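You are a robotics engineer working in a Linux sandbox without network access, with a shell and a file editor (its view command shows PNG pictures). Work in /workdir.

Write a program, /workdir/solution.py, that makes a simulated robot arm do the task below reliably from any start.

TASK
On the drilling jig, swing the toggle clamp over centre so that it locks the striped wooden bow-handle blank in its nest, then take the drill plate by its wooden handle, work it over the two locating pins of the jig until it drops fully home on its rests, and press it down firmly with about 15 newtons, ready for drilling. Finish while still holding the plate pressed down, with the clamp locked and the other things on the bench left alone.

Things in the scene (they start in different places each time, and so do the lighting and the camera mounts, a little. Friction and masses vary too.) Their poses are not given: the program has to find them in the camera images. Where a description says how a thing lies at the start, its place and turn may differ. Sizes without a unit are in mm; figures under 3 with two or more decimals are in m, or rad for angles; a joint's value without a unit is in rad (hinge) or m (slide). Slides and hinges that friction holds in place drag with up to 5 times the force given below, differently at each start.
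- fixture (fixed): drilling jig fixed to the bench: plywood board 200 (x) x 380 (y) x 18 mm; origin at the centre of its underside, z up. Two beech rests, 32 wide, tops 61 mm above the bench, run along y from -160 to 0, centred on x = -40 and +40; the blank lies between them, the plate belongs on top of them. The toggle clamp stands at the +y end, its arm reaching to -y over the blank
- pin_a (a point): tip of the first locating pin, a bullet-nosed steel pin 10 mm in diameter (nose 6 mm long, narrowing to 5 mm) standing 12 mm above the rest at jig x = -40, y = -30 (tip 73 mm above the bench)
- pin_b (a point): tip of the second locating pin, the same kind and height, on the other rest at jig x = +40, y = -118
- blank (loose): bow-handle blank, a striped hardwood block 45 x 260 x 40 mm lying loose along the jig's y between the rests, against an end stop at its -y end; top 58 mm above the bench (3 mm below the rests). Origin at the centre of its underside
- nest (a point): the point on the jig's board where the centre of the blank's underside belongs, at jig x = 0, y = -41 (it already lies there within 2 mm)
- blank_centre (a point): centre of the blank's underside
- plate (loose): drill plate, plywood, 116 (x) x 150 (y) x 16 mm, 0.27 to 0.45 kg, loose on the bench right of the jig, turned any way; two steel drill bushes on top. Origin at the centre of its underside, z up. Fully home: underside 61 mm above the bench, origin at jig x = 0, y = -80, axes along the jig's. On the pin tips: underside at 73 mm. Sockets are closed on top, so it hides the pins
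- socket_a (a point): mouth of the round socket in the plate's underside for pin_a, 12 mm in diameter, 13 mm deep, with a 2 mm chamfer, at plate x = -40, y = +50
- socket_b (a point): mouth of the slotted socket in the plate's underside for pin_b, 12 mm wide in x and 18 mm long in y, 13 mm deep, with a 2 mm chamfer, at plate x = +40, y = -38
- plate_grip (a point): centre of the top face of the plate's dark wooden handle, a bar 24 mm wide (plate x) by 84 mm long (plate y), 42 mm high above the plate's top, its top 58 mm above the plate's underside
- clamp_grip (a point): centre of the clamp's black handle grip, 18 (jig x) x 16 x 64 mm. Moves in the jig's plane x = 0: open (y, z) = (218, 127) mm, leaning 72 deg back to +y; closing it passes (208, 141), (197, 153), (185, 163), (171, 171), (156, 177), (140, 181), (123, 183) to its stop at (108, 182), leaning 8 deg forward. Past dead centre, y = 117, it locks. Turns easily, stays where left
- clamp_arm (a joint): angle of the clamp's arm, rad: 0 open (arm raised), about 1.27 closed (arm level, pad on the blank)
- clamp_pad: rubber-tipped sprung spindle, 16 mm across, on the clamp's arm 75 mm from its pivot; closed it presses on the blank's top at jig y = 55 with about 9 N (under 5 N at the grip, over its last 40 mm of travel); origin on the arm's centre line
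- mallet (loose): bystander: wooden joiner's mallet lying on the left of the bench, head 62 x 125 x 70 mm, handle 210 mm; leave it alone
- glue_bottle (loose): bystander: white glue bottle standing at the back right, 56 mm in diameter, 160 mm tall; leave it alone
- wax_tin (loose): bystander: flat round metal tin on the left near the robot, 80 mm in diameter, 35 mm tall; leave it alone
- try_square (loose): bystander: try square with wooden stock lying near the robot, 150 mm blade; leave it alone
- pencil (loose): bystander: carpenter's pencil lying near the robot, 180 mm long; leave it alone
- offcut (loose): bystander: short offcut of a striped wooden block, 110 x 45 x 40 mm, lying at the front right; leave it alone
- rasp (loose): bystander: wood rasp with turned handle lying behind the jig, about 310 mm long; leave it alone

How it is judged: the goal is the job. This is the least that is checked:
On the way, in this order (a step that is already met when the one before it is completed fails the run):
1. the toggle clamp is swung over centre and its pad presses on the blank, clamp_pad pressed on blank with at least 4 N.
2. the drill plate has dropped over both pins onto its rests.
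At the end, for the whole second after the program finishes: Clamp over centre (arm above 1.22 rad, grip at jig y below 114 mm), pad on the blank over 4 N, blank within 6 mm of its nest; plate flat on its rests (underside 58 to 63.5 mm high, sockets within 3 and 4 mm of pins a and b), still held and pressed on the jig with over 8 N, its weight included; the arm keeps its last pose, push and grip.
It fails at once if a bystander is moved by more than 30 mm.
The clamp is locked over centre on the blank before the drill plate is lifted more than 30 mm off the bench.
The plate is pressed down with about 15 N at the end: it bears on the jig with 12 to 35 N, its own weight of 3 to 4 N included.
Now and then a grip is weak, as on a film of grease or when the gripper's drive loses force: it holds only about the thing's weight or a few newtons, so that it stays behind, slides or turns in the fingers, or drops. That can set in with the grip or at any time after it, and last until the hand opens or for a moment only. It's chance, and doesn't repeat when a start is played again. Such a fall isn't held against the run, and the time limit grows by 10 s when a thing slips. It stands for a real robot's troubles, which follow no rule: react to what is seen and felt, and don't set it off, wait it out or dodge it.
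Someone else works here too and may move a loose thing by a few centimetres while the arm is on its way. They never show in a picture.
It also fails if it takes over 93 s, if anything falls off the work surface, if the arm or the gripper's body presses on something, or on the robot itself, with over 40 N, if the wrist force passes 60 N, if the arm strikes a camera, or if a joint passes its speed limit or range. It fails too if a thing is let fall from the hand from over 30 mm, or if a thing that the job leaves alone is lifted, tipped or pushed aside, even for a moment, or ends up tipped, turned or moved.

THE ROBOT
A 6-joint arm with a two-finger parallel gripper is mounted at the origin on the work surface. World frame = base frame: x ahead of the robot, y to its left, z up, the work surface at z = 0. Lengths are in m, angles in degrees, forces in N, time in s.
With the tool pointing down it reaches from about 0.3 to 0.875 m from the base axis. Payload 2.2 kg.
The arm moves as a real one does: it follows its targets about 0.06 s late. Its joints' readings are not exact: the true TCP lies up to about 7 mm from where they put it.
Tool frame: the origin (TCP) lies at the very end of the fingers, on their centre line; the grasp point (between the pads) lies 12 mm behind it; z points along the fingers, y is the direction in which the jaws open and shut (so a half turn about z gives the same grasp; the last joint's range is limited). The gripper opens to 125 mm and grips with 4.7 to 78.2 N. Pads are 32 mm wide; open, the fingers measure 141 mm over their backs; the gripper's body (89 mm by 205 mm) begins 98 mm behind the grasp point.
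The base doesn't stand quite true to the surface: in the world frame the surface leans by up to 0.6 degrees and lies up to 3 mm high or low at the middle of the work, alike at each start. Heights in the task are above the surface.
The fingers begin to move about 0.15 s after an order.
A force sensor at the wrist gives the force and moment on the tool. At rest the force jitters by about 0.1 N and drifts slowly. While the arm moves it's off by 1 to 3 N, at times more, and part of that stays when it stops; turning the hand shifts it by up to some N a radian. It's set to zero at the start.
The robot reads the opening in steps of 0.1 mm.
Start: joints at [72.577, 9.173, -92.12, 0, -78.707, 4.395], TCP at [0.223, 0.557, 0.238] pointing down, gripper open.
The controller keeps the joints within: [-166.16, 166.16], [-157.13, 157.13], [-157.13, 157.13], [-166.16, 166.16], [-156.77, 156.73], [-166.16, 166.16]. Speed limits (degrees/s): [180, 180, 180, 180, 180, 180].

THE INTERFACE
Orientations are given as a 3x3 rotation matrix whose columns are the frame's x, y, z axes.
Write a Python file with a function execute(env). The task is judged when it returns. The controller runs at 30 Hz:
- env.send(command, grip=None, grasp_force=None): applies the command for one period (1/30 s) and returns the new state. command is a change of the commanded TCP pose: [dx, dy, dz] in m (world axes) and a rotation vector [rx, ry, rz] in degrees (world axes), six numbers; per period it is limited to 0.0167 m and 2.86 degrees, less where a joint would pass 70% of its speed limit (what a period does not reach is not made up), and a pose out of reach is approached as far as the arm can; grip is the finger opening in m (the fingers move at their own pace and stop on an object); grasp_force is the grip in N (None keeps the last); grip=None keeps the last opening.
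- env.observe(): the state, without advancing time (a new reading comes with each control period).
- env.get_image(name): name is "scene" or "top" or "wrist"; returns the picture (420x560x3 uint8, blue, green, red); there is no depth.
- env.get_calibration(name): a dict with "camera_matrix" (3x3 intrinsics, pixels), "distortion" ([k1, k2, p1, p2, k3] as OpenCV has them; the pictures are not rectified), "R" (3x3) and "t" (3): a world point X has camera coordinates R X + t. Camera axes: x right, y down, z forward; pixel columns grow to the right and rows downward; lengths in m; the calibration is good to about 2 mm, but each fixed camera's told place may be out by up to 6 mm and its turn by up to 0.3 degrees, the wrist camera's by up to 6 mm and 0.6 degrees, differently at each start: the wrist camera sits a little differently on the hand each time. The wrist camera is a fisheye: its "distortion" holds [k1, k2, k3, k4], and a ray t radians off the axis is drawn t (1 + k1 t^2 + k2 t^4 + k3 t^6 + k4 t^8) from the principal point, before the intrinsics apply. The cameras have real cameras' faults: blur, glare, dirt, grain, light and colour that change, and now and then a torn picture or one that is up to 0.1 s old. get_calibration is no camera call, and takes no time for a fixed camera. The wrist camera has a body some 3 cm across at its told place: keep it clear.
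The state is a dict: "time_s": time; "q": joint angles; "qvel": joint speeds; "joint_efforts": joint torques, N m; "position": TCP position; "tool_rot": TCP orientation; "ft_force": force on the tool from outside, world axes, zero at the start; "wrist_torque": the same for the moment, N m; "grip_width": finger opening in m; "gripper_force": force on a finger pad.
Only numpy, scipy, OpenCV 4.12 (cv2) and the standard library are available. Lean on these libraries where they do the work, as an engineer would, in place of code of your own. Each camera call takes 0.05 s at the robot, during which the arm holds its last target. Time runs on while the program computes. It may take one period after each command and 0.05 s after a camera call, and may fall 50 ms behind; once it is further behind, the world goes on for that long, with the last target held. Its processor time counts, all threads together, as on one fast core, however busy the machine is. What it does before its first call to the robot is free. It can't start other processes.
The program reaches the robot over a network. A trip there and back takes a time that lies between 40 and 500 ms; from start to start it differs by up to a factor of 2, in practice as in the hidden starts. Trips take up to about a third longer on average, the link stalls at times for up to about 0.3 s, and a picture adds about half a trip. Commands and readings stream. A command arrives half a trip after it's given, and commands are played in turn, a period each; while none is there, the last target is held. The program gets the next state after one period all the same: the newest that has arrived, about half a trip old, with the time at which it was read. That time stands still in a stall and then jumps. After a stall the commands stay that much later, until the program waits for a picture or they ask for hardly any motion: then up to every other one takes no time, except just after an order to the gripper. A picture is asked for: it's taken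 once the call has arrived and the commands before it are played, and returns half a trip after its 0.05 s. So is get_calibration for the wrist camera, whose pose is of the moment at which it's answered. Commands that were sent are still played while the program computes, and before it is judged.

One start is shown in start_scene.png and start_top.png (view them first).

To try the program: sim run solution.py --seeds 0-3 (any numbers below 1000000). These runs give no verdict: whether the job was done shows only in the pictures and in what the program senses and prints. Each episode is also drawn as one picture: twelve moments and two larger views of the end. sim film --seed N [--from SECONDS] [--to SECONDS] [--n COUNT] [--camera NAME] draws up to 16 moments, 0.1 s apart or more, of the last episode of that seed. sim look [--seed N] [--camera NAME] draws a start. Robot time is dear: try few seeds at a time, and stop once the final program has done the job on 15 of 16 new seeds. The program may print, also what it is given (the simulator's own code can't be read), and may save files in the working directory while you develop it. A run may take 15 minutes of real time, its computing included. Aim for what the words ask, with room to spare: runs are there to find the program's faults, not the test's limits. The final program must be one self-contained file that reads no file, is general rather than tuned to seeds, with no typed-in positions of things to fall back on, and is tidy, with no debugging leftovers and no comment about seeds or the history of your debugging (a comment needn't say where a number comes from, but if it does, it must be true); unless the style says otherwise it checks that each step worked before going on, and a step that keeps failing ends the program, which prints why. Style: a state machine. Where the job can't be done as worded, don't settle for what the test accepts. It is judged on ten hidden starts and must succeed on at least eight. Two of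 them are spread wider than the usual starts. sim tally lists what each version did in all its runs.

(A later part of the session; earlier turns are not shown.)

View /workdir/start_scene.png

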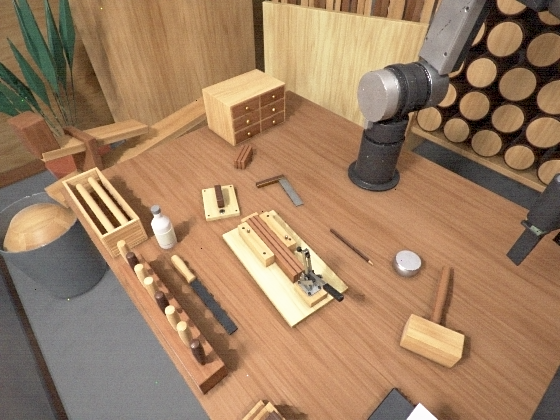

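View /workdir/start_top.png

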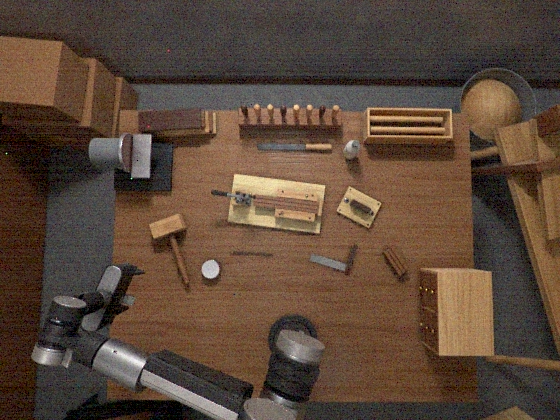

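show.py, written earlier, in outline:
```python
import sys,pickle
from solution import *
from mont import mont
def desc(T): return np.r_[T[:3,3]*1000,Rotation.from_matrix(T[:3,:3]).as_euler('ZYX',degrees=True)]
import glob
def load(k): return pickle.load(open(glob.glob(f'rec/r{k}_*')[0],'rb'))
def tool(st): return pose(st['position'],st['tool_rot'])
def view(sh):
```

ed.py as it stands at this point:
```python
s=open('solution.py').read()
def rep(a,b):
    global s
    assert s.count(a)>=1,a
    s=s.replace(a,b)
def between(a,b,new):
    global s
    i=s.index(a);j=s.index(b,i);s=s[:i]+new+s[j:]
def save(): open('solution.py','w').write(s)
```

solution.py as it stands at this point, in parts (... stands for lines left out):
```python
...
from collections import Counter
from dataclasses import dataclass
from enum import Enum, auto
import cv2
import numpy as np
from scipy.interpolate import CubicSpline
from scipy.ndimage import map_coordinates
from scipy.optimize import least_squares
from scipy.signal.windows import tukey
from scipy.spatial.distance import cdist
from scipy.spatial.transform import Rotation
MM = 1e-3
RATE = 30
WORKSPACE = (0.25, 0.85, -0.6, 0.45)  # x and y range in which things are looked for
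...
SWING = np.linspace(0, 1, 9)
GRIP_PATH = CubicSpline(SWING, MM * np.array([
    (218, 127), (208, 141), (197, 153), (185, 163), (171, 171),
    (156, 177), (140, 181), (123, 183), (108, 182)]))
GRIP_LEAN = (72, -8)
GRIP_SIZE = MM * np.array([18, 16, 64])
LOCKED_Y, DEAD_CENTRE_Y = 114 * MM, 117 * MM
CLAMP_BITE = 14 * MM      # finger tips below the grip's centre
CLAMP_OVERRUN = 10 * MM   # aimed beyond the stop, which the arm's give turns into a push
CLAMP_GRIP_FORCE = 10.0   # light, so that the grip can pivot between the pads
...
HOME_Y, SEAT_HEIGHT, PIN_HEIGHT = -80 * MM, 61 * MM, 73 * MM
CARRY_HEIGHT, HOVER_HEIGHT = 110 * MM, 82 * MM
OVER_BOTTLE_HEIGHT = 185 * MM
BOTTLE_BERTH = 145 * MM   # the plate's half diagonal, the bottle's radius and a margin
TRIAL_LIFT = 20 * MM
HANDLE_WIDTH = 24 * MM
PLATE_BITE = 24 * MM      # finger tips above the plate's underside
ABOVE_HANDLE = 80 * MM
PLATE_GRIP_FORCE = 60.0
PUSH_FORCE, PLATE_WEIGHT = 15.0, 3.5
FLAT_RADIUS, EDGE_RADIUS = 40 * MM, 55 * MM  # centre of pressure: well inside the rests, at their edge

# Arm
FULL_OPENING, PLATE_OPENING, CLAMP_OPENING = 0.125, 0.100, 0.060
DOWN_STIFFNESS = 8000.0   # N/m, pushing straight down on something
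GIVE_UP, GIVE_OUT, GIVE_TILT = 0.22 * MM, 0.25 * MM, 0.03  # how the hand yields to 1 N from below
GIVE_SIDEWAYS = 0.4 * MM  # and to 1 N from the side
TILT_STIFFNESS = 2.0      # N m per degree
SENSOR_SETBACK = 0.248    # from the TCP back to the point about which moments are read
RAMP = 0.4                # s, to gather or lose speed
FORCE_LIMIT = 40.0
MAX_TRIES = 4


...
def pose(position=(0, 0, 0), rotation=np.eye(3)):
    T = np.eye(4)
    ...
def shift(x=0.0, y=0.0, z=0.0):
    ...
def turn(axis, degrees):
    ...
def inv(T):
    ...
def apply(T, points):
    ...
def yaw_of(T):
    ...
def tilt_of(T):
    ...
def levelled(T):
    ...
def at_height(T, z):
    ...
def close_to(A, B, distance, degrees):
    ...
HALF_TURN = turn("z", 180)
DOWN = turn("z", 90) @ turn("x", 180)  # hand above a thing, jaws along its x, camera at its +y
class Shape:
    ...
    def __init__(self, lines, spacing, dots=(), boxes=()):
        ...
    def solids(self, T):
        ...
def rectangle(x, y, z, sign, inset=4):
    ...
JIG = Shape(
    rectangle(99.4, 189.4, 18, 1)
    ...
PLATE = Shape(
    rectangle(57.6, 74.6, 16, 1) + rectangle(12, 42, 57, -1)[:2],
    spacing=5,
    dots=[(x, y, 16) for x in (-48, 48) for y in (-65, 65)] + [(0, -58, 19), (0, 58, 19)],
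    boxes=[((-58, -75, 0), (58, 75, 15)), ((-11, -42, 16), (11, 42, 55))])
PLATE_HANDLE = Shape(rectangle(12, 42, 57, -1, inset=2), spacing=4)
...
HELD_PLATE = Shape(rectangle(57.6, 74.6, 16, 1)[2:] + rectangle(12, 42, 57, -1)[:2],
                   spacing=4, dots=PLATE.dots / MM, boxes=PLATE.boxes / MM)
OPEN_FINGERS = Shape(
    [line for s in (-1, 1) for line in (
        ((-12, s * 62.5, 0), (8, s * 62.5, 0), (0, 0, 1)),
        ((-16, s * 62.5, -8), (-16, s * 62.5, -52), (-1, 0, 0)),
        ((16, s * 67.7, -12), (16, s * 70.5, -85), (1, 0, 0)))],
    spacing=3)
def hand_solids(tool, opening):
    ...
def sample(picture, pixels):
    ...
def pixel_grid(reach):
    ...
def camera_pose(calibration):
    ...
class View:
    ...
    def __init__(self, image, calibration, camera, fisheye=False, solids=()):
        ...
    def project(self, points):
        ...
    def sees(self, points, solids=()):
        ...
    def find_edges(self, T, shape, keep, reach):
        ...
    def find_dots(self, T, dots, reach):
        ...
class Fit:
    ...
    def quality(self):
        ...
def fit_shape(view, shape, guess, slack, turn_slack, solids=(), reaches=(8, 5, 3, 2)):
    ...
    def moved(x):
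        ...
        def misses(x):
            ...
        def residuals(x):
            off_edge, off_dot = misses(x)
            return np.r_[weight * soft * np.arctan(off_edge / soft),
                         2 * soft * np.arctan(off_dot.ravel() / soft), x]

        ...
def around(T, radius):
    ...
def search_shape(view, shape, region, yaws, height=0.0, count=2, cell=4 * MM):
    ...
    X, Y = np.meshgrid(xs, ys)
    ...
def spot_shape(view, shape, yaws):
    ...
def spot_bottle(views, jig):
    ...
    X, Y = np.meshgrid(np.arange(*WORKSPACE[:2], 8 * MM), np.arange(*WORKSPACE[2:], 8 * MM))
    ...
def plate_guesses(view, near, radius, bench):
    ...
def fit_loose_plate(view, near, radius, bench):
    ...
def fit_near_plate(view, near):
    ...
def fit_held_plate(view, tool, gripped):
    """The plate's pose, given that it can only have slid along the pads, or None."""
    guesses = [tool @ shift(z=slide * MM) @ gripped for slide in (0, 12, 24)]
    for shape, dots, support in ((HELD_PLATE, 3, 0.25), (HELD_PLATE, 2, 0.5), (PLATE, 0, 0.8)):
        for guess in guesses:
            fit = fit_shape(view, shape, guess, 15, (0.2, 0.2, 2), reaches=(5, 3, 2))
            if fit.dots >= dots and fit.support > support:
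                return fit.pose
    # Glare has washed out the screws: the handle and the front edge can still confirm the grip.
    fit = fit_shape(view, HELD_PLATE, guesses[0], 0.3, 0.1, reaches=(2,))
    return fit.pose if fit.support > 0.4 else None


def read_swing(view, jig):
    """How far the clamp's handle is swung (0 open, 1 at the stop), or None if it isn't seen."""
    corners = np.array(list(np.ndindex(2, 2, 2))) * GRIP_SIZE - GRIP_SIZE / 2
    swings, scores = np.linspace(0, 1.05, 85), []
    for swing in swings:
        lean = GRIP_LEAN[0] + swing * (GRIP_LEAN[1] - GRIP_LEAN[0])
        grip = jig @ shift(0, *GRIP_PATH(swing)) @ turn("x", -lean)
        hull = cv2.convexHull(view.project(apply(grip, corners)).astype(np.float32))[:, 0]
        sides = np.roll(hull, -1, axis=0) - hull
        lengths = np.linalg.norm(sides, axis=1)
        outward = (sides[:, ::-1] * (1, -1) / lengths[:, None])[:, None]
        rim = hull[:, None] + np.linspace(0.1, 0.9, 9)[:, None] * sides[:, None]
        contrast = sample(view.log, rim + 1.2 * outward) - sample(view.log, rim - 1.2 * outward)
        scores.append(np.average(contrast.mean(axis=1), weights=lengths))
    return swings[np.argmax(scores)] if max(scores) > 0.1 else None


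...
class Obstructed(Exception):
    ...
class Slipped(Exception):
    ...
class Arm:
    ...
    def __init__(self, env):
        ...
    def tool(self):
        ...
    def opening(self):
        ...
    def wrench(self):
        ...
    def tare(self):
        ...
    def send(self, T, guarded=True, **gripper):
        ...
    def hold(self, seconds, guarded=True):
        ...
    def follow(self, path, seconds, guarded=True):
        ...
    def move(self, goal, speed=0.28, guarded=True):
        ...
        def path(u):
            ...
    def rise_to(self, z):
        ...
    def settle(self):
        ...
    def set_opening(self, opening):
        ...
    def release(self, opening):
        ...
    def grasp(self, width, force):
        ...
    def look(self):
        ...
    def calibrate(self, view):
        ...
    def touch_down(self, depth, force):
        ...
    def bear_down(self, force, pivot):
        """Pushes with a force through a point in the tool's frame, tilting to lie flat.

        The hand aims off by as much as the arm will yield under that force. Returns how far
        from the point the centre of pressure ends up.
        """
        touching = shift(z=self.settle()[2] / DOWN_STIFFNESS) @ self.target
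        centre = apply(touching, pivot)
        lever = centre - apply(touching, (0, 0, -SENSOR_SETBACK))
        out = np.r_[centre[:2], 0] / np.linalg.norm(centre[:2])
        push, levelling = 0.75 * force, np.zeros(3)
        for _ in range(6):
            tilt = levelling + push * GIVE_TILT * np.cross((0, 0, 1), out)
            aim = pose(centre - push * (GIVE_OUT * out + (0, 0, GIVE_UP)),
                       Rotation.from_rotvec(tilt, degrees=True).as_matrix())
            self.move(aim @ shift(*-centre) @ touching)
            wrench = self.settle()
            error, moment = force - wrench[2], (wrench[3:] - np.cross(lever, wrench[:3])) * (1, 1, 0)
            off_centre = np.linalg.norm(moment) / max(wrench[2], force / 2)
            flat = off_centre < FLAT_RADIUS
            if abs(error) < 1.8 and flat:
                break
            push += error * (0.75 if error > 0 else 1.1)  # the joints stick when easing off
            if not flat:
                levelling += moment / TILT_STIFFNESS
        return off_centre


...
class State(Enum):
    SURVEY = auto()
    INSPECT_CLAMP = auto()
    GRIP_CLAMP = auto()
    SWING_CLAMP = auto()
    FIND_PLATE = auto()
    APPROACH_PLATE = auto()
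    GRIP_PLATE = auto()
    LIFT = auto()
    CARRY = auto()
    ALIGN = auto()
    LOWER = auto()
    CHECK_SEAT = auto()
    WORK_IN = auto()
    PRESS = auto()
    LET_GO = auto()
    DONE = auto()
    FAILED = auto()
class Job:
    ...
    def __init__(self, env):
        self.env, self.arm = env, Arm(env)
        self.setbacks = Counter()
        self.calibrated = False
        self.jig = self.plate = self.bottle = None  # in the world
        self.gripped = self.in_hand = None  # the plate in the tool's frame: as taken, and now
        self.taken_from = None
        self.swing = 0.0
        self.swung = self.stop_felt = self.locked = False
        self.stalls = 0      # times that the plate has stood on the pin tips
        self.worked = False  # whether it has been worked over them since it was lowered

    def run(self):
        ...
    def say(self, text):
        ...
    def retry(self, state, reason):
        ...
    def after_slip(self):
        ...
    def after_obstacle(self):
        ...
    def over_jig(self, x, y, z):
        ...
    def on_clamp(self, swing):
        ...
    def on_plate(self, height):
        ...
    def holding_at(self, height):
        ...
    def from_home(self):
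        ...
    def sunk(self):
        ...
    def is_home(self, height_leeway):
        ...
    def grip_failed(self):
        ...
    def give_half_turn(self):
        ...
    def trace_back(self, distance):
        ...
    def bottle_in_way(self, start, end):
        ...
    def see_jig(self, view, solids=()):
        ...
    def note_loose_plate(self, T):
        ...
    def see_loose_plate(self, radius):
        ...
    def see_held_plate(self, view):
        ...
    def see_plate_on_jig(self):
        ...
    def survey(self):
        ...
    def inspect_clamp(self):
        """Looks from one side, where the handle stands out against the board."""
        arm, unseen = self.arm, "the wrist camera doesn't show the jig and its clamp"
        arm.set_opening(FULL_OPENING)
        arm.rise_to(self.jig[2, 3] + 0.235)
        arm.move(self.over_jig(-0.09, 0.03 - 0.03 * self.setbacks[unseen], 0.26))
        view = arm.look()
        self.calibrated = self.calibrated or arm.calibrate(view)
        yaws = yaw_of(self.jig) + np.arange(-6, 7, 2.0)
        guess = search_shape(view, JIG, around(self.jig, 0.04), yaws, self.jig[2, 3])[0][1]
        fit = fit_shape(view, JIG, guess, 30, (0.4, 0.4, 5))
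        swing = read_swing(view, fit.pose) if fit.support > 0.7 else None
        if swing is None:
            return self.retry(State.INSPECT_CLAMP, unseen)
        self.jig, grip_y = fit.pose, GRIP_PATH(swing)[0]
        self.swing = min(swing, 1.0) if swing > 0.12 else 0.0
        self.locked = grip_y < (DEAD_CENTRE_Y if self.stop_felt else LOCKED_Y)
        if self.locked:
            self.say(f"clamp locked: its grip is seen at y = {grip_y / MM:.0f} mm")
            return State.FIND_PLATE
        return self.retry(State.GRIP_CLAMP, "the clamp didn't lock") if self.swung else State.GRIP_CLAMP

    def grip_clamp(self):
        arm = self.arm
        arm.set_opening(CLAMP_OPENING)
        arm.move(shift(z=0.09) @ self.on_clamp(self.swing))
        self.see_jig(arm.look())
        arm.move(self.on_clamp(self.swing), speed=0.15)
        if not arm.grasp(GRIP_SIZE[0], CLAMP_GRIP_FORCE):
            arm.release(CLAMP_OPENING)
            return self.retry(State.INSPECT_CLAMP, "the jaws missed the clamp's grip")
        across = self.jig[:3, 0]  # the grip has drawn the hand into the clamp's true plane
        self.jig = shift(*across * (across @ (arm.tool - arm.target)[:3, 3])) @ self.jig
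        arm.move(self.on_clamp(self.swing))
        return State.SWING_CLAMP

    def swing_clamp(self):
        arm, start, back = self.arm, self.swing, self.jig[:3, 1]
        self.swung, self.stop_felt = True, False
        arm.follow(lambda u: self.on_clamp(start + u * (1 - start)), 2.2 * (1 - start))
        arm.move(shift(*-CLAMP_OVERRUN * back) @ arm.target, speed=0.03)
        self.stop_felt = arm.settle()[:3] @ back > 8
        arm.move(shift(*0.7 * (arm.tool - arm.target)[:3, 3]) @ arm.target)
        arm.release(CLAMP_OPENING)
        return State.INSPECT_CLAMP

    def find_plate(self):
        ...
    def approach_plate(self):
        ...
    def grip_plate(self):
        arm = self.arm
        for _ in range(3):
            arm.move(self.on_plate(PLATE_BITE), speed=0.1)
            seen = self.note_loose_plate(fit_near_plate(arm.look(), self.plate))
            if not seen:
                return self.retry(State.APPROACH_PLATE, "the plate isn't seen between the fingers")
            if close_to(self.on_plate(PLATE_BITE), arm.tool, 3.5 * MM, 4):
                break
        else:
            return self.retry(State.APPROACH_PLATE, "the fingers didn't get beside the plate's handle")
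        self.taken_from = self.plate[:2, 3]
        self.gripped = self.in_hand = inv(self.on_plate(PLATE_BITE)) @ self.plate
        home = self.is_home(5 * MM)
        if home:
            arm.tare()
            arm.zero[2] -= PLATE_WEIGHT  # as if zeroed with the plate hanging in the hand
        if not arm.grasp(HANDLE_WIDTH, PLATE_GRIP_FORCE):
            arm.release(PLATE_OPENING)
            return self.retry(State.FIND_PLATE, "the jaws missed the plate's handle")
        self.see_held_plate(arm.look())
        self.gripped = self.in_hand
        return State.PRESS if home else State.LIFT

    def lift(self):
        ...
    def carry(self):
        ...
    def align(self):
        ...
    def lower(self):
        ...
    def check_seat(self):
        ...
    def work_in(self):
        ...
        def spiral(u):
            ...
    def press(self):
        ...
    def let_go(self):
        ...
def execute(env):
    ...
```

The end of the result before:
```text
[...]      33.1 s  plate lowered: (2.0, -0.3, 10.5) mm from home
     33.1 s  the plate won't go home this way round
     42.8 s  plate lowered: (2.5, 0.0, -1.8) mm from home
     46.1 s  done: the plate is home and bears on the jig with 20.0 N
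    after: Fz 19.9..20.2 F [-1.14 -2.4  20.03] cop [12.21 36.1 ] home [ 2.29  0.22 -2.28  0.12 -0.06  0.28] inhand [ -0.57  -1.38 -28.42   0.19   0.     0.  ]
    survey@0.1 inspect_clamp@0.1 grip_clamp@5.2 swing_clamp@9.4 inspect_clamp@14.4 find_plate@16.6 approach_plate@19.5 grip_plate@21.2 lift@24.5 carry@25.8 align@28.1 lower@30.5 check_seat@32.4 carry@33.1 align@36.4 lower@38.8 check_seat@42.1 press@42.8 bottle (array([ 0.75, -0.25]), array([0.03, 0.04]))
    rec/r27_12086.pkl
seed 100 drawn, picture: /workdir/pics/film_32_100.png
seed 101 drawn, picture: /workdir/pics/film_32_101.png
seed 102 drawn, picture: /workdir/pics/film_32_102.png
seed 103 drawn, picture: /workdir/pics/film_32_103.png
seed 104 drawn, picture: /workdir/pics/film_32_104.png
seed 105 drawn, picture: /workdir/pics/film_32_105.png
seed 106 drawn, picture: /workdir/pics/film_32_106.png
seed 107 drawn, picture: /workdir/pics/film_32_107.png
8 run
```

```bash
cd /workdir; python3 show.py 21 fits | head -7 | cut -c1-170; for k in 28 26; do python3 show.py $k fits | grep -v -E "inspect|jig" | cut -c1-170; done; python3 - <<'E'
from show import *
ims=[]
R=load(21);ims+=[draw(R,i) for i in (2,3,4)]
R=load(28);n=len(R['shots']);ims+=[draw(R,i) for i in (9,n-5,n-1)]
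mont(ims,'pics/a.png',3)
E
```

View /workdir/pics/a.png

```text
2 inspect_clamp 4.3 fingers [446.14 243.3  257.21  86.92   0.22 179.71] rel [ 4.86 -0.73  3.09  0.11 -0.25 -0.13] 1.0 0
2 inspect_clamp 4.3 jig [523.6  201.17  -4.56  -2.91   0.03  -0.01] rel [  78.06  -33.34 -265.06    0.05    0.19   -0.04] 1.0 0
3 inspect_clamp 5.5 jig [523.01 200.67  -4.41  -2.91   0.04  -0.01] rel [  77.46   -2.78 -264.9     0.14    0.18   -0.  ] 1.0 2
4 inspect_clamp 6.8 jig [522.04 201.27  -5.14  -2.98   0.01   0.11] rel [  76.85   26.91 -265.23    0.03    0.12    0.08] 1.0 2
5 grip_clamp 9.1 jig [526.94 199.21  -3.81  -3.04   0.01   0.11] rel [   3.15 -219.57 -202.12   -0.08    0.18   -0.01] 1.0 0
6 inspect_clamp 18.8 jig [522.62 201.3   -4.43  -3.07  -0.02   0.1 ] rel [  83.52   31.76 -260.51   -0.1     0.08    0.  ] 1.0 2
7 find_plate 21.9 plate [ 601.14 -316.84   -4.02  -83.21   -0.34   -0.37] rel [  -9.17   13.73 -223.75    0.77   -0.25   -0.33] 0.62 2
5 find_plate 19.6 plate [ 534.79 -376.15   -3.16  -83.19    0.98   -0.28] rel [   6.81   21.45 -223.2     0.78    1.1    -0.25] 1.0 5
6 approach_plate 21.2 plate [ 539.59 -359.37    5.92  -82.9    15.63    1.4 ] rel [-16.59   5.48 -71.37   0.26  15.77   1.35] 0.47 1
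6 approach_plate 21.2 plate [ 555.46 -358.29   -4.82   96.83   -2.44   -0.61] rel [-15.8   21.35 -82.13 180.    -2.58  -0.56] 0.86 4
7 approach_plate 22.5 plate [ 555.68 -358.92   -5.65  -83.31    1.24    0.35] rel [  0.52  -1.15 -80.51  -0.24   1.39   0.37] 0.98 4
8 grip_plate 24.3 plate [ 555.62 -358.87   -6.92  -83.3     0.      0.  ] rel [ -0.41  -0.89 -25.18  -0.01   0.13   0.  ] 0.82 2
9 grip_plate 26.2 held [ 555.69 -358.69  -10.54  -82.99   -0.15    0.05] rel [ -0.79  -1.17 -29.28   0.31   0.     0.  ] 0.85 3
10 lift 27.5 held [ 555.3  -358.3     9.19  -83.05   -0.11    0.02] rel [ -0.83  -1.14 -29.42   0.25   0.01   0.  ] 0.85 2
10 lift 27.5 held [ 555.31 -358.33    8.87  -83.04   -0.11    0.02] rel [ -0.8   -1.14 -29.73   0.26   0.01   0.  ] 0.85 2
10 lift 27.5 held [ 555.31 -358.36    8.53  -83.04   -0.11    0.03] rel [ -0.77  -1.14 -30.08   0.26   0.01   0.01] 0.85 2
10 lift 27.5 held [ 555.3  -358.3     9.19  -83.05   -0.11    0.02] rel [ -0.83  -1.14 -29.42   0.25   0.01   0.  ] 0.85 2
11 align 32.0 held [591.32  76.57 108.69   1.22  -0.1    0.07] rel [ -1.4   -2.93 -29.11   0.05  -0.     0.  ] 0.18 3
11 align 32.0 held [591.35  76.55 108.41   1.23  -0.1    0.07] rel [ -1.37  -2.94 -29.39   0.05  -0.     0.  ] 0.18 3
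11 align 32.0 held [591.38  76.53 108.08   1.24  -0.1    0.08] rel [ -1.33  -2.97 -29.72   0.06  -0.     0.01] 0.18 3
11 align 32.0 held [591.32  76.57 108.69   1.22  -0.1    0.07] rel [ -1.4   -2.93 -29.11   0.05  -0.     0.  ] 0.18 3
11 align 32.0 held [591.35  76.55 108.41   1.23  -0.1    0.07] rel [ -1.37  -2.94 -29.39   0.05  -0.     0.  ] 0.18 3
11 align 32.0 held [591.38  76.53 108.08   1.24  -0.1    0.08] rel [ -1.33  -2.97 -29.72   0.06  -0.     0.01] 0.18 3
11 align 32.0 plate [592.53  77.15 115.18   1.33  -0.08   0.07] rel [ -0.16  -2.36 -22.63   0.16   0.02   0.01] 0.54 2
11 align 32.0 plate [592.54  77.15 115.12   1.34  -0.08   0.08] rel [ -0.15  -2.37 -22.68   0.16   0.02   0.01] 0.54 2
11 align 32.0 plate [591.29  76.59 109.15   1.25  -0.1    0.07] rel [ -1.42  -2.91 -28.66   0.08   0.     0.  ] 0.24 3
11 align 32.0 held [591.78  78.29 108.51   1.49  -0.1    0.07] rel [ -0.9   -1.22 -29.29   0.32  -0.     0.  ] 0.41 2
12 align 33.4 held [591.04  76.87  78.33   1.23  -0.08   0.16] rel [ -1.29  -1.52 -29.23   0.08   0.     0.  ] 0.72 3
13 check_seat 36.8 held [593.66  77.1   65.75   1.5   -0.21   0.28] rel [ -1.33  -1.42 -29.07   0.14   0.     0.  ] 0.72 3
14 align 41.1 held [591.66  76.64 105.23   0.95   0.26   0.34] rel [ -1.41  -1.91 -29.26 179.62  -0.01  -0.  ] 0.6 3
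15 align 42.2 held [593.12  77.02  77.31   1.27   0.28   0.36] rel [ -1.43  -1.83 -29.31 179.6   -0.    -0.  ] 0.72 3
16 check_seat 47.0 held [593.64  77.48  53.77   1.02   0.43   0.33] rel [ -1.29  -1.76 -29.15 179.46   0.01  -0.01] 0.8 3
17 press 52.5 held [593.43  77.46  53.98   1.13   0.94   0.23] rel [ -1.41  -1.81 -28.89 179.55   0.01  -0.  ] 0.82 3
5 find_plate 18.9 plate [ 543.62 -444.49   -5.69  -77.97    1.84   -0.08] rel [  -7.47   32.8  -225.35    0.02    1.92   -0.07] 0.99 4
6 approach_plate 20.5 plate [ 543.11 -446.54   -6.77  -78.1     1.82    0.11] rel [  1.21  -1.82 -81.38  -0.18   1.99   0.11] 0.95 5
7 grip_plate 22.1 plate [ 542.54 -447.08   -8.18  -78.14    0.01   -0.  ] rel [  0.1   -1.45 -25.18  -0.05   0.13  -0.  ] 0.82 3
8 grip_plate 23.7 held [ 542.61 -446.65   -9.92  -78.36   -0.15    0.04] rel [ -0.69  -1.62 -27.49  -0.29   0.01  -0.  ] 0.84 3
9 lift 24.9 held [ 542.35 -446.6    10.27  -78.35   -0.13    0.04] rel [ -0.65  -1.78 -27.54  -0.28   0.03   0.  ] 0.84 3
10 align 28.3 held [458.92 -63.48 101.27  -0.27  -0.09   0.15] rel [ -0.82  -1.86 -29.85  -0.53   0.     0.  ] 0.75 3
11 align 29.4 held [459.19 -63.64  75.63   0.06  -0.03   0.26] rel [ -0.79  -1.9  -29.86  -0.48   0.     0.  ] 0.8 3
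12 check_seat 32.0 held [461.71 -63.89  66.91  -0.05  -0.1    0.35] rel [ -0.89  -1.68 -29.74  -0.58   0.01   0.  ] 0.82 3
13 align 36.2 held [458.8  -63.62 103.34   0.47   0.28   0.42] rel [ -0.29  -2.4  -30.18 179.89  -0.01  -0.  ] 0.81 3
14 align 37.2 held [461.08 -63.83  76.2    0.03   0.3    0.44] rel [ -0.21  -2.31 -30.01 179.94  -0.02  -0.  ] 0.86 3
15 check_seat 40.8 held [460.76 -63.88  54.63   0.04   0.43   0.43] rel [ -0.21  -2.26 -30.19 179.94  -0.02  -0.  ] 0.89 3
16 press 43.8 held [460.79 -63.9   54.65   0.02   0.43   0.43] rel [ -0.24  -2.24 -30.17 179.92  -0.02  -0.  ] 0.89 3
```

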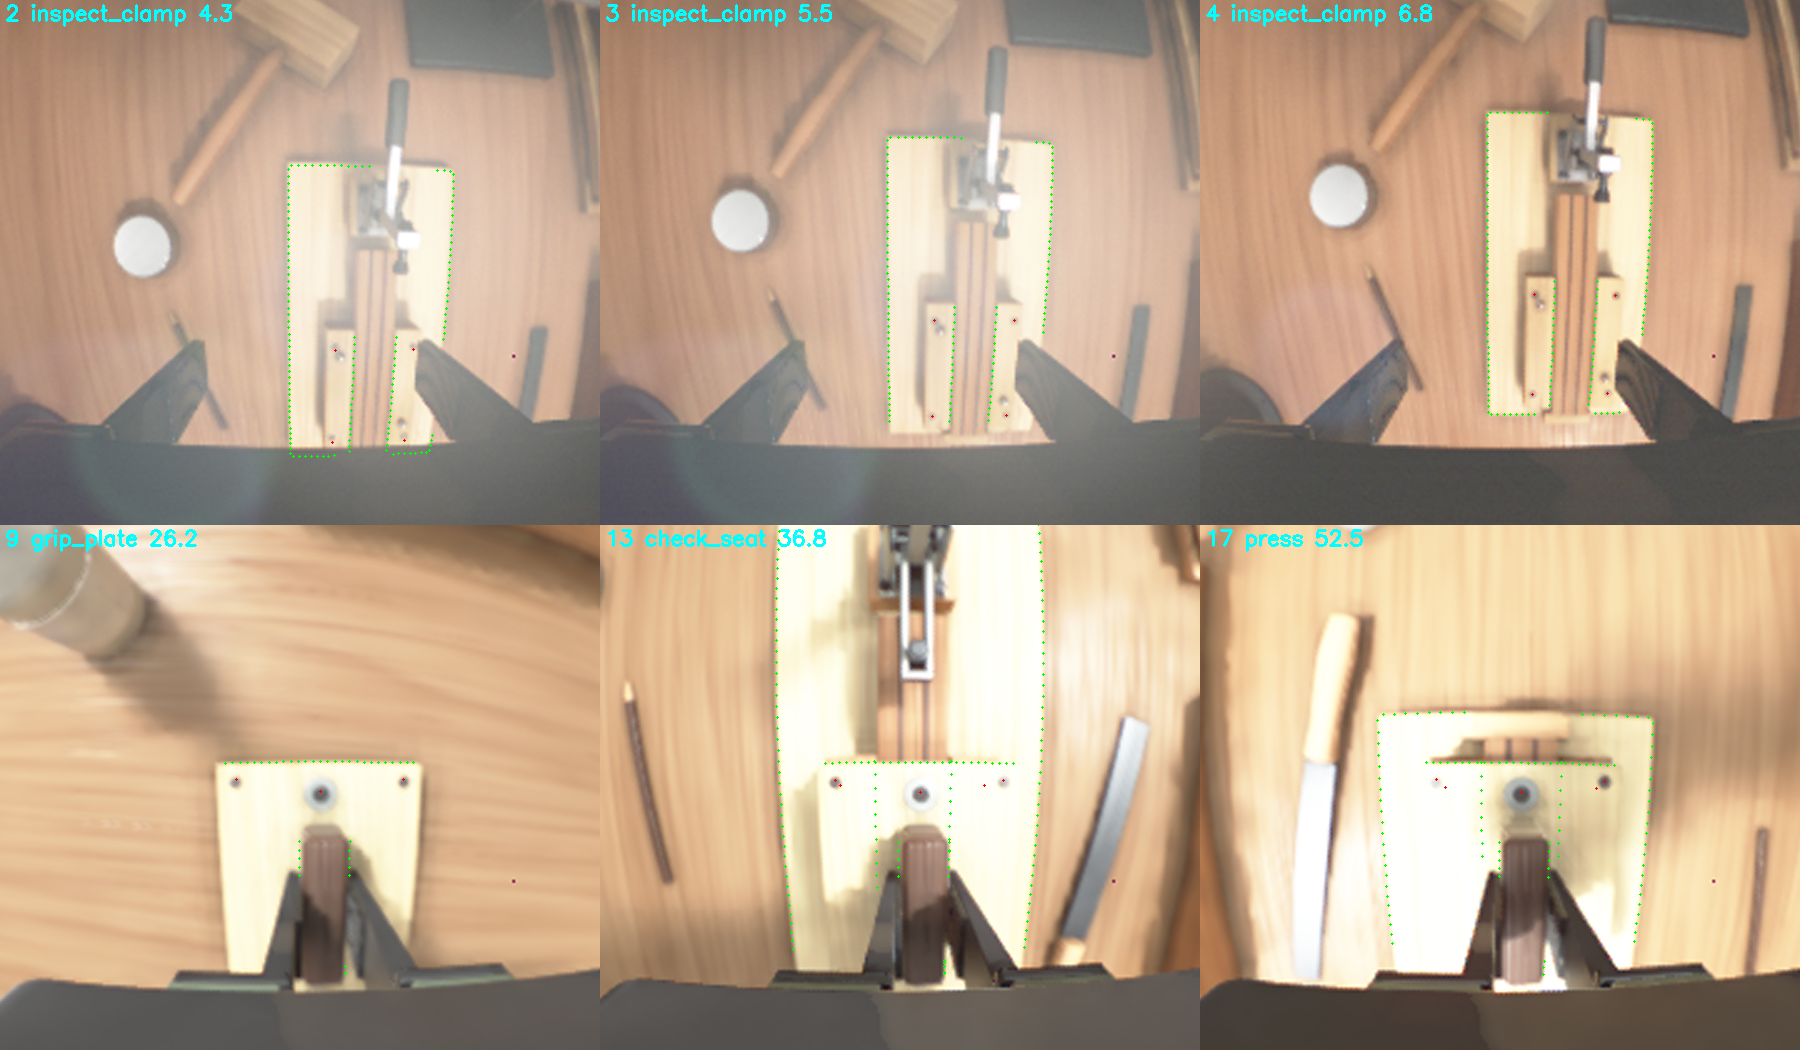

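```bash
cd /workdir; cat > t15.py <<'E'
from show import *
import solution as S, inspect
src=inspect.getsource(S.fit_shape)
def variant(dw,ds):
    g=dict(vars(S));exec(src.replace("2 * soft * np.arctan(off_dot.ravel() / soft)",f"{dw} * {ds}*soft * np.arctan(off_dot.ravel() / ({ds}*soft))"),g);return g['fit_shape']
data=[]
for k in [k for k in range(29) if k not in(14,15,19,20)]:
    R=load(k)
    for i,sh in enumerate(R['shots']):
        if sh[0]=='check_seat': data.append((k,view(sh),tool(sh[3]),sh[6],sh[7]))
for dw,ds,sp in ((2,1,4),(2,2.5,4),(3,2.5,4),(3,2.5,6),(4,3,6)):
    fs=variant(dw,ds);H=Shape(rectangle(57.6, 74.6, 16, 1)[2:] + rectangle(12, 42, 57, -1)[:2],spacing=sp, dots=PLATE.dots / MM, boxes=PLATE.boxes / MM);o=[]
    for k,v,T,J,P in data:
        f=fs(v,H,T@inv(DOWN)@shift(z=-.026),15,(.2,.2,2),reaches=(5,3,2));j=fs(v,JIG,J,10,(.2,.2,3),PLATE.solids(f.pose),reaches=(5,3,2))
        d=(inv(j.pose@shift(0,HOME_Y,SEAT_HEIGHT))@f.pose)[:3,3]*1000;o.append([d[0],d[1],d[2]-12*(d[2]>6),f.support,f.dots,d[2]>6])
    o=np.array(o);print(dw,ds,sp,'z mean %.2f sd %.2f min %.1f max %.1f'%(o[:,2].mean(),o[:,2].std(),o[:,2].min(),o[:,2].max()),'seated xy',o[o[:,5]==0,:2].mean(0),o[o[:,5]==0,:2].std(0),'min sup',o[:,3].min(),'dots',np.bincount(o[:,4].astype(int)))
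src=inspect.getsource(S.read_swing).replace("return swings[np.argmax(scores)] if max(scores) > 0.1 else None","return swings,np.array(scores)");g=dict(vars(S));exec(src,g)
o=[]
for k in range(29):
    R=load(k)
    for i,nm,_,T,sup,d in R['fits']:
        if nm=='jig' and R['shots'][i][0]=='inspect_clamp':
            v=view(R['shots'][i]);F=[f for f in R['fits'] if f[1]=='fingers'][0];sh=R['shots'][F[0]];v.camera=tool(R['shots'][i][3])@inv(F[3])@tool(sh[3])@sh[5]
            s,c=g['read_swing'](v,T);b=c.argmax();o.append('%d:%.2f(%.2f/%.2f)'%(k,s[b],c[b],c[abs(s-s[b])>.25].max()))
print(*o)
R=load(28);mont([R['shots'][i][2] for i in (11,12)],'pics/a.png',2,s=1.5)
E
python3 t15.py
```

View /workdir/pics/a.png

```text
2 1 4 z mean 0.05 sd 0.93 min -2.5 max 1.4 seated xy [ 1.51 -0.1 ] [0.37 0.23] min sup 0.6486486486486487 dots [ 0  0  0 38]
2 2.5 4 z mean 0.27 sd 0.91 min -2.1 max 2.0 seated xy [ 1.45 -0.04] [0.38 0.3 ] min sup 0.2894736842105263 dots [ 0  0  0 38]
3 2.5 4 z mean 0.17 sd 0.92 min -2.2 max 1.7 seated xy [1.41 0.07] [0.41 0.49] min sup 0.2631578947368421 dots [ 0  0  0 38]
3 2.5 6 z mean 0.13 sd 0.92 min -2.3 max 1.6 seated xy [1.41 0.11] [0.41 0.54] min sup 0.2692307692307692 dots [ 0  0  0 38]
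4 3 6 z mean 0.10 sd 0.93 min -2.3 max 1.6 seated xy [1.41 0.13] [0.41 0.58] min sup 0.23076923076923078 dots [ 0  0  0 38]
0:0.08(0.33/0.07) 0:0.98(0.31/0.02) 1:0.04(0.26/0.06) 1:0.98(0.26/0.02) 2:0.04(0.20/0.09) 2:0.98(0.19/0.04) 3:0.05(0.30/0.06) 3:0.99(0.28/0.03) 4:0.05(0.23/0.04) 4:1.00(0.27/0.02) 5:0.05(0.26/0.10) 5:0.99(0.24/0.04) 6:0.04(0.20/0.07) 6:0.99(0.19/0.05) 7:0.04(0.25/0.07) 7:0.98(0.23/0.02) 8:0.03(0.25/0.07) 8:0.98(0.18/0.05) 9:0.05(0.30/0.11) 9:0.99(0.33/0.03) 10:0.05(0.35/0.10) 10:0.99(0.32/0.03) 11:0.08(0.22/0.17) 11:0.99(0.30/0.03) 12:0.05(0.23/0.07) 12:0.98(0.26/0.01) 13:0.03(0.24/0.09) 13:0.98(0.24/0.07) 14:0.05(0.24/0.07) 14:0.98(0.20/0.02) 15:0.06(0.26/0.09) 15:0.99(0.23/0.04) 16:0.05(0.23/0.07) 16:0.98(0.27/0.01) 17:0.03(0.23/0.08) 17:0.98(0.24/0.07) 18:0.04(0.25/0.07) 18:0.98(0.20/0.02) 19:0.06(0.26/0.09) 19:0.99(0.23/0.04) 20:0.06(0.26/0.09) 20:0.73(0.28/0.04) 20:0.99(0.23/0.04) 21:0.03(0.09/0.04) 21:0.04(0.09/0.03) 21:0.04(0.17/0.12) 21:1.00(0.26/0.03) 22:0.04(0.21/0.08) 22:0.99(0.20/0.04) 23:0.06(0.23/0.09) 23:0.98(0.23/0.04) 24:0.05(0.25/0.09) 24:0.99(0.23/0.03) 25:0.04(0.36/0.04) 25:0.99(0.17/0.05) 26:0.08(0.31/0.06) 26:0.99(0.27/0.04) 27:0.04(0.21/0.07) 27:0.99(0.22/0.03) 28:0.06(0.29/0.10) 28:0.98(0.17/0.01)
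```

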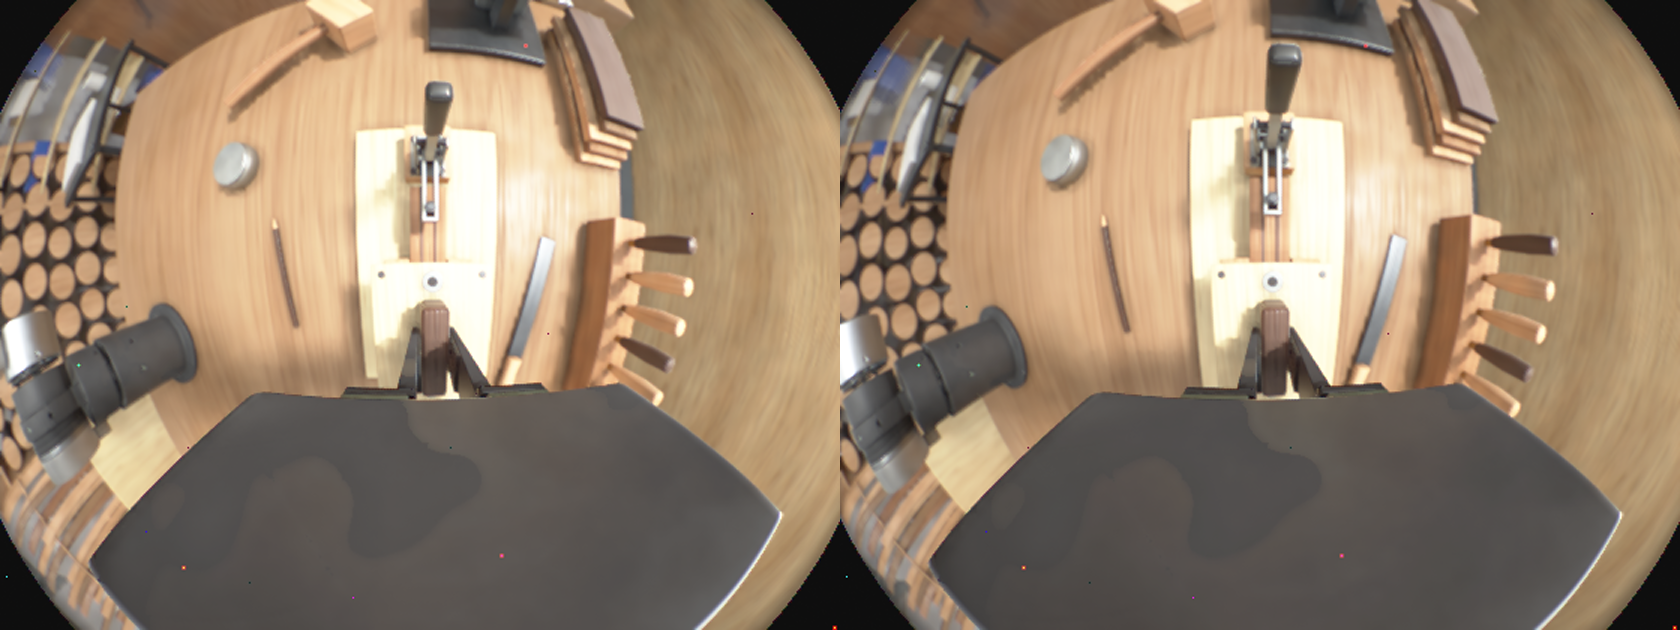

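```bash
cd /workdir; python3 - <<'E'
from ed import *
rep("if max(scores) > 0.1 else None","if max(scores) > 0.05 else None")
rep("(HELD_PLATE, 3, 0.25)","(HELD_PLATE, 3, 0.1)")
between("        swing = read_swing(view, fit.pose) if","    def grip_clamp",'''        if fit.support < 0.7:
            return self.retry(State.INSPECT_CLAMP, unseen)
        self.jig = fit.pose
        if not self.clamp_tried:
            return State.GRIP_CLAMP
        swing = read_swing(view, self.jig)
        if swing is None:
            return self.retry(State.INSPECT_CLAMP, unseen)
        self.swing, grip_y = min(swing, 1.0), GRIP_PATH(swing)[0]
        self.locked = grip_y < (DEAD_CENTRE_Y if self.stop_felt else LOCKED_Y)
        if not self.locked:
            return self.retry(State.GRIP_CLAMP, "the clamp isn't locked")
        self.say(f"clamp locked: its grip is seen at y = {grip_y / MM:.0f} mm")
        return State.FIND_PLATE

''')
rep('''        arm = self.arm
        arm.set_opening(CLAMP_OPENING)
''','''        arm = self.arm
        self.clamp_tried, self.stop_felt = True, False
        arm.set_opening(CLAMP_OPENING)
''')
rep("        self.swung, self.stop_felt = True, False\n","")
rep("        self.swing = 0.0\n        self.swung = self.stop_felt","        self.swing = 0.0     # the first grip is made where the open clamp has its handle\n        self.clamp_tried = self.stop_felt")
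rep("TILT_STIFFNESS = 2.0      # N m per degree","TILT_STIFFNESS = np.array([2.0, 3.3, np.inf])  # N m per degree about x, y and z")
between("GIVE_UP, GIVE_OUT","TILT_STIFFNESS",'''GIVE_UP, GIVE_OUT = 0.22 * MM, 0.25 * MM  # the hand yields so far to 1 N from below,
GIVE_TILT = 0.03          # tilting by so many degrees
GIVE_SIDEWAYS = 0.4 * MM  # and so far to 1 N from the side
''')
rep("np.array([2.0, 3.3, np.inf])  # N m per degree about x, y and z","np.array([2.0, 3.3])  # N m per degree, about x and y")
rep('''            error, moment = force - wrench[2], (wrench[3:] - np.cross(lever, wrench[:3])) * (1, 1, 0)
''','''            error, moment = force - wrench[2], (wrench[3:] - np.cross(lever, wrench[:3]))[:2]
''')
rep("levelling += moment","levelling[:2] += moment")
rep("FLAT_RADIUS, EDGE_RADIUS = 40 * MM, 55 * MM  # centre of pressure: well inside the rests, at their edge","FLAT_RADIUS = 40 * MM     # a centre of pressure this near the middle is well inside the rests\nEDGE_RADIUS = 55 * MM     # one this far out may be on their edge")
rep("ABOVE_HANDLE = 80 * MM","ABOVE_HANDLE = 80 * MM    # the same, for the last look before they come down")
save()
E
python3 -m pyflakes solution.py 2>&1 | head; cp solution.py final1.py; sim run solution.py --seeds 200-207 | grep -v drawn
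```

```text
seed 200: ran (36.51 s, 0.96 s of it while the program computed)
  peaks (forces smoothed over 0.04 s; joint_speed as a share of its limit): {'wrist_N': 18.56, 'joint_speed': 0.23}
  printed:
     15.7 s  clamp locked: its grip is seen at y = 109 mm
     32.5 s  plate lowered: (2.3, -0.3, -0.2) mm from home
     34.8 s  done: the plate is home and bears on the jig with 17.9 N
seed 201: ran (41.38 s, 0.97 s of it while the program computed)
  peaks (forces smoothed over 0.04 s; joint_speed as a share of its limit): {'wrist_N': 21.58, 'joint_speed': 0.28}
  printed:
     16.3 s  clamp locked: its grip is seen at y = 111 mm
     35.4 s  plate lowered: (1.9, -0.1, -0.0) mm from home
     39.8 s  done: the plate is home and bears on the jig with 19.0 N
seed 202: ran (49.45 s, 1.02 s of it while the program computed)
  peaks (forces smoothed over 0.04 s; joint_speed as a share of its limit): {'wrist_N': 19.73, 'joint_speed': 0.27}
  printed:
     15.9 s  clamp locked: its grip is seen at y = 109 mm
     27.1 s  the grip gave way as the plate was lifted
     43.1 s  plate lowered: (0.6, -0.6, 1.3) mm from home
     47.9 s  done: the plate is home and bears on the jig with 20.0 N
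seed 203: ran (38.23 s, 1.16 s of it while the program computed)
  peaks (forces smoothed over 0.04 s; joint_speed as a share of its limit): {'wrist_N': 18.31, 'joint_speed': 0.23}; upsets: ['plate was moved 23 mm at 20.0 s']
  printed:
     16.6 s  clamp locked: its grip is seen at y = 109 mm
     34.0 s  plate lowered: (2.0, -0.0, -0.6) mm from home
     36.6 s  done: the plate is home and bears on the jig with 20.0 N
seed 204: ran (43.68 s, 0.97 s of it while the program computed)
  peaks (forces smoothed over 0.04 s; joint_speed as a share of its limit): {'wrist_N': 21.08, 'joint_speed': 0.52}
  printed:
     15.2 s  clamp locked: its grip is seen at y = 111 mm
     30.0 s  plate lowered: (3.0, 0.6, 10.9) mm from home
     30.0 s  the plate won't go home this way round
     38.5 s  plate lowered: (1.3, 0.1, 0.1) mm from home
     42.2 s  done: the plate is home and bears on the jig with 17.6 N
seed 205: ran (56.7 s, 0.95 s of it while the program computed)
  peaks (forces smoothed over 0.04 s; joint_speed as a share of its limit): {'wrist_N': 18.83, 'joint_speed': 0.42}; upsets: ['plate was moved 21 mm at 18.3 s']
  printed:
     16.1 s  clamp locked: its grip is seen at y = 111 mm
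     26.5 s  the grip gave way as the plate was lifted
     41.0 s  plate lowered: (3.8, 0.6, 11.4) mm from home
     41.0 s  the plate won't go home this way round
     50.0 s  plate lowered: (0.9, -0.7, -0.9) mm from home
     55.1 s  done: the plate is home and bears on the jig with 20.2 N
seed 206: ran (40.08 s, 2.02 s of it while the program computed)
  peaks (forces smoothed over 0.04 s; joint_speed as a share of its limit): {'wrist_N': 20.15, 'joint_speed': 0.47}; upsets: ['plate was moved 22 mm at 20.1 s']
  printed:
     16.0 s  clamp locked: its grip is seen at y = 109 mm
     33.8 s  plate lowered: (1.4, -0.3, -1.0) mm from home
     38.5 s  done: the plate is home and bears on the jig with 20.3 N
seed 207: ran (42.1 s, 1.19 s of it while the program computed)
  peaks (forces smoothed over 0.04 s; joint_speed as a share of its limit): {'wrist_N': 19.66, 'joint_speed': 0.28}; upsets: ['plate was moved 16 mm at 18.5 s']
  printed:
     16.3 s  clamp locked: its grip is seen at y = 111 mm
     35.3 s  plate lowered: (0.7, -0.5, -0.1) mm from home
     40.5 s  done: the plate is home and bears on the jig with 20.1 N
8 run
```

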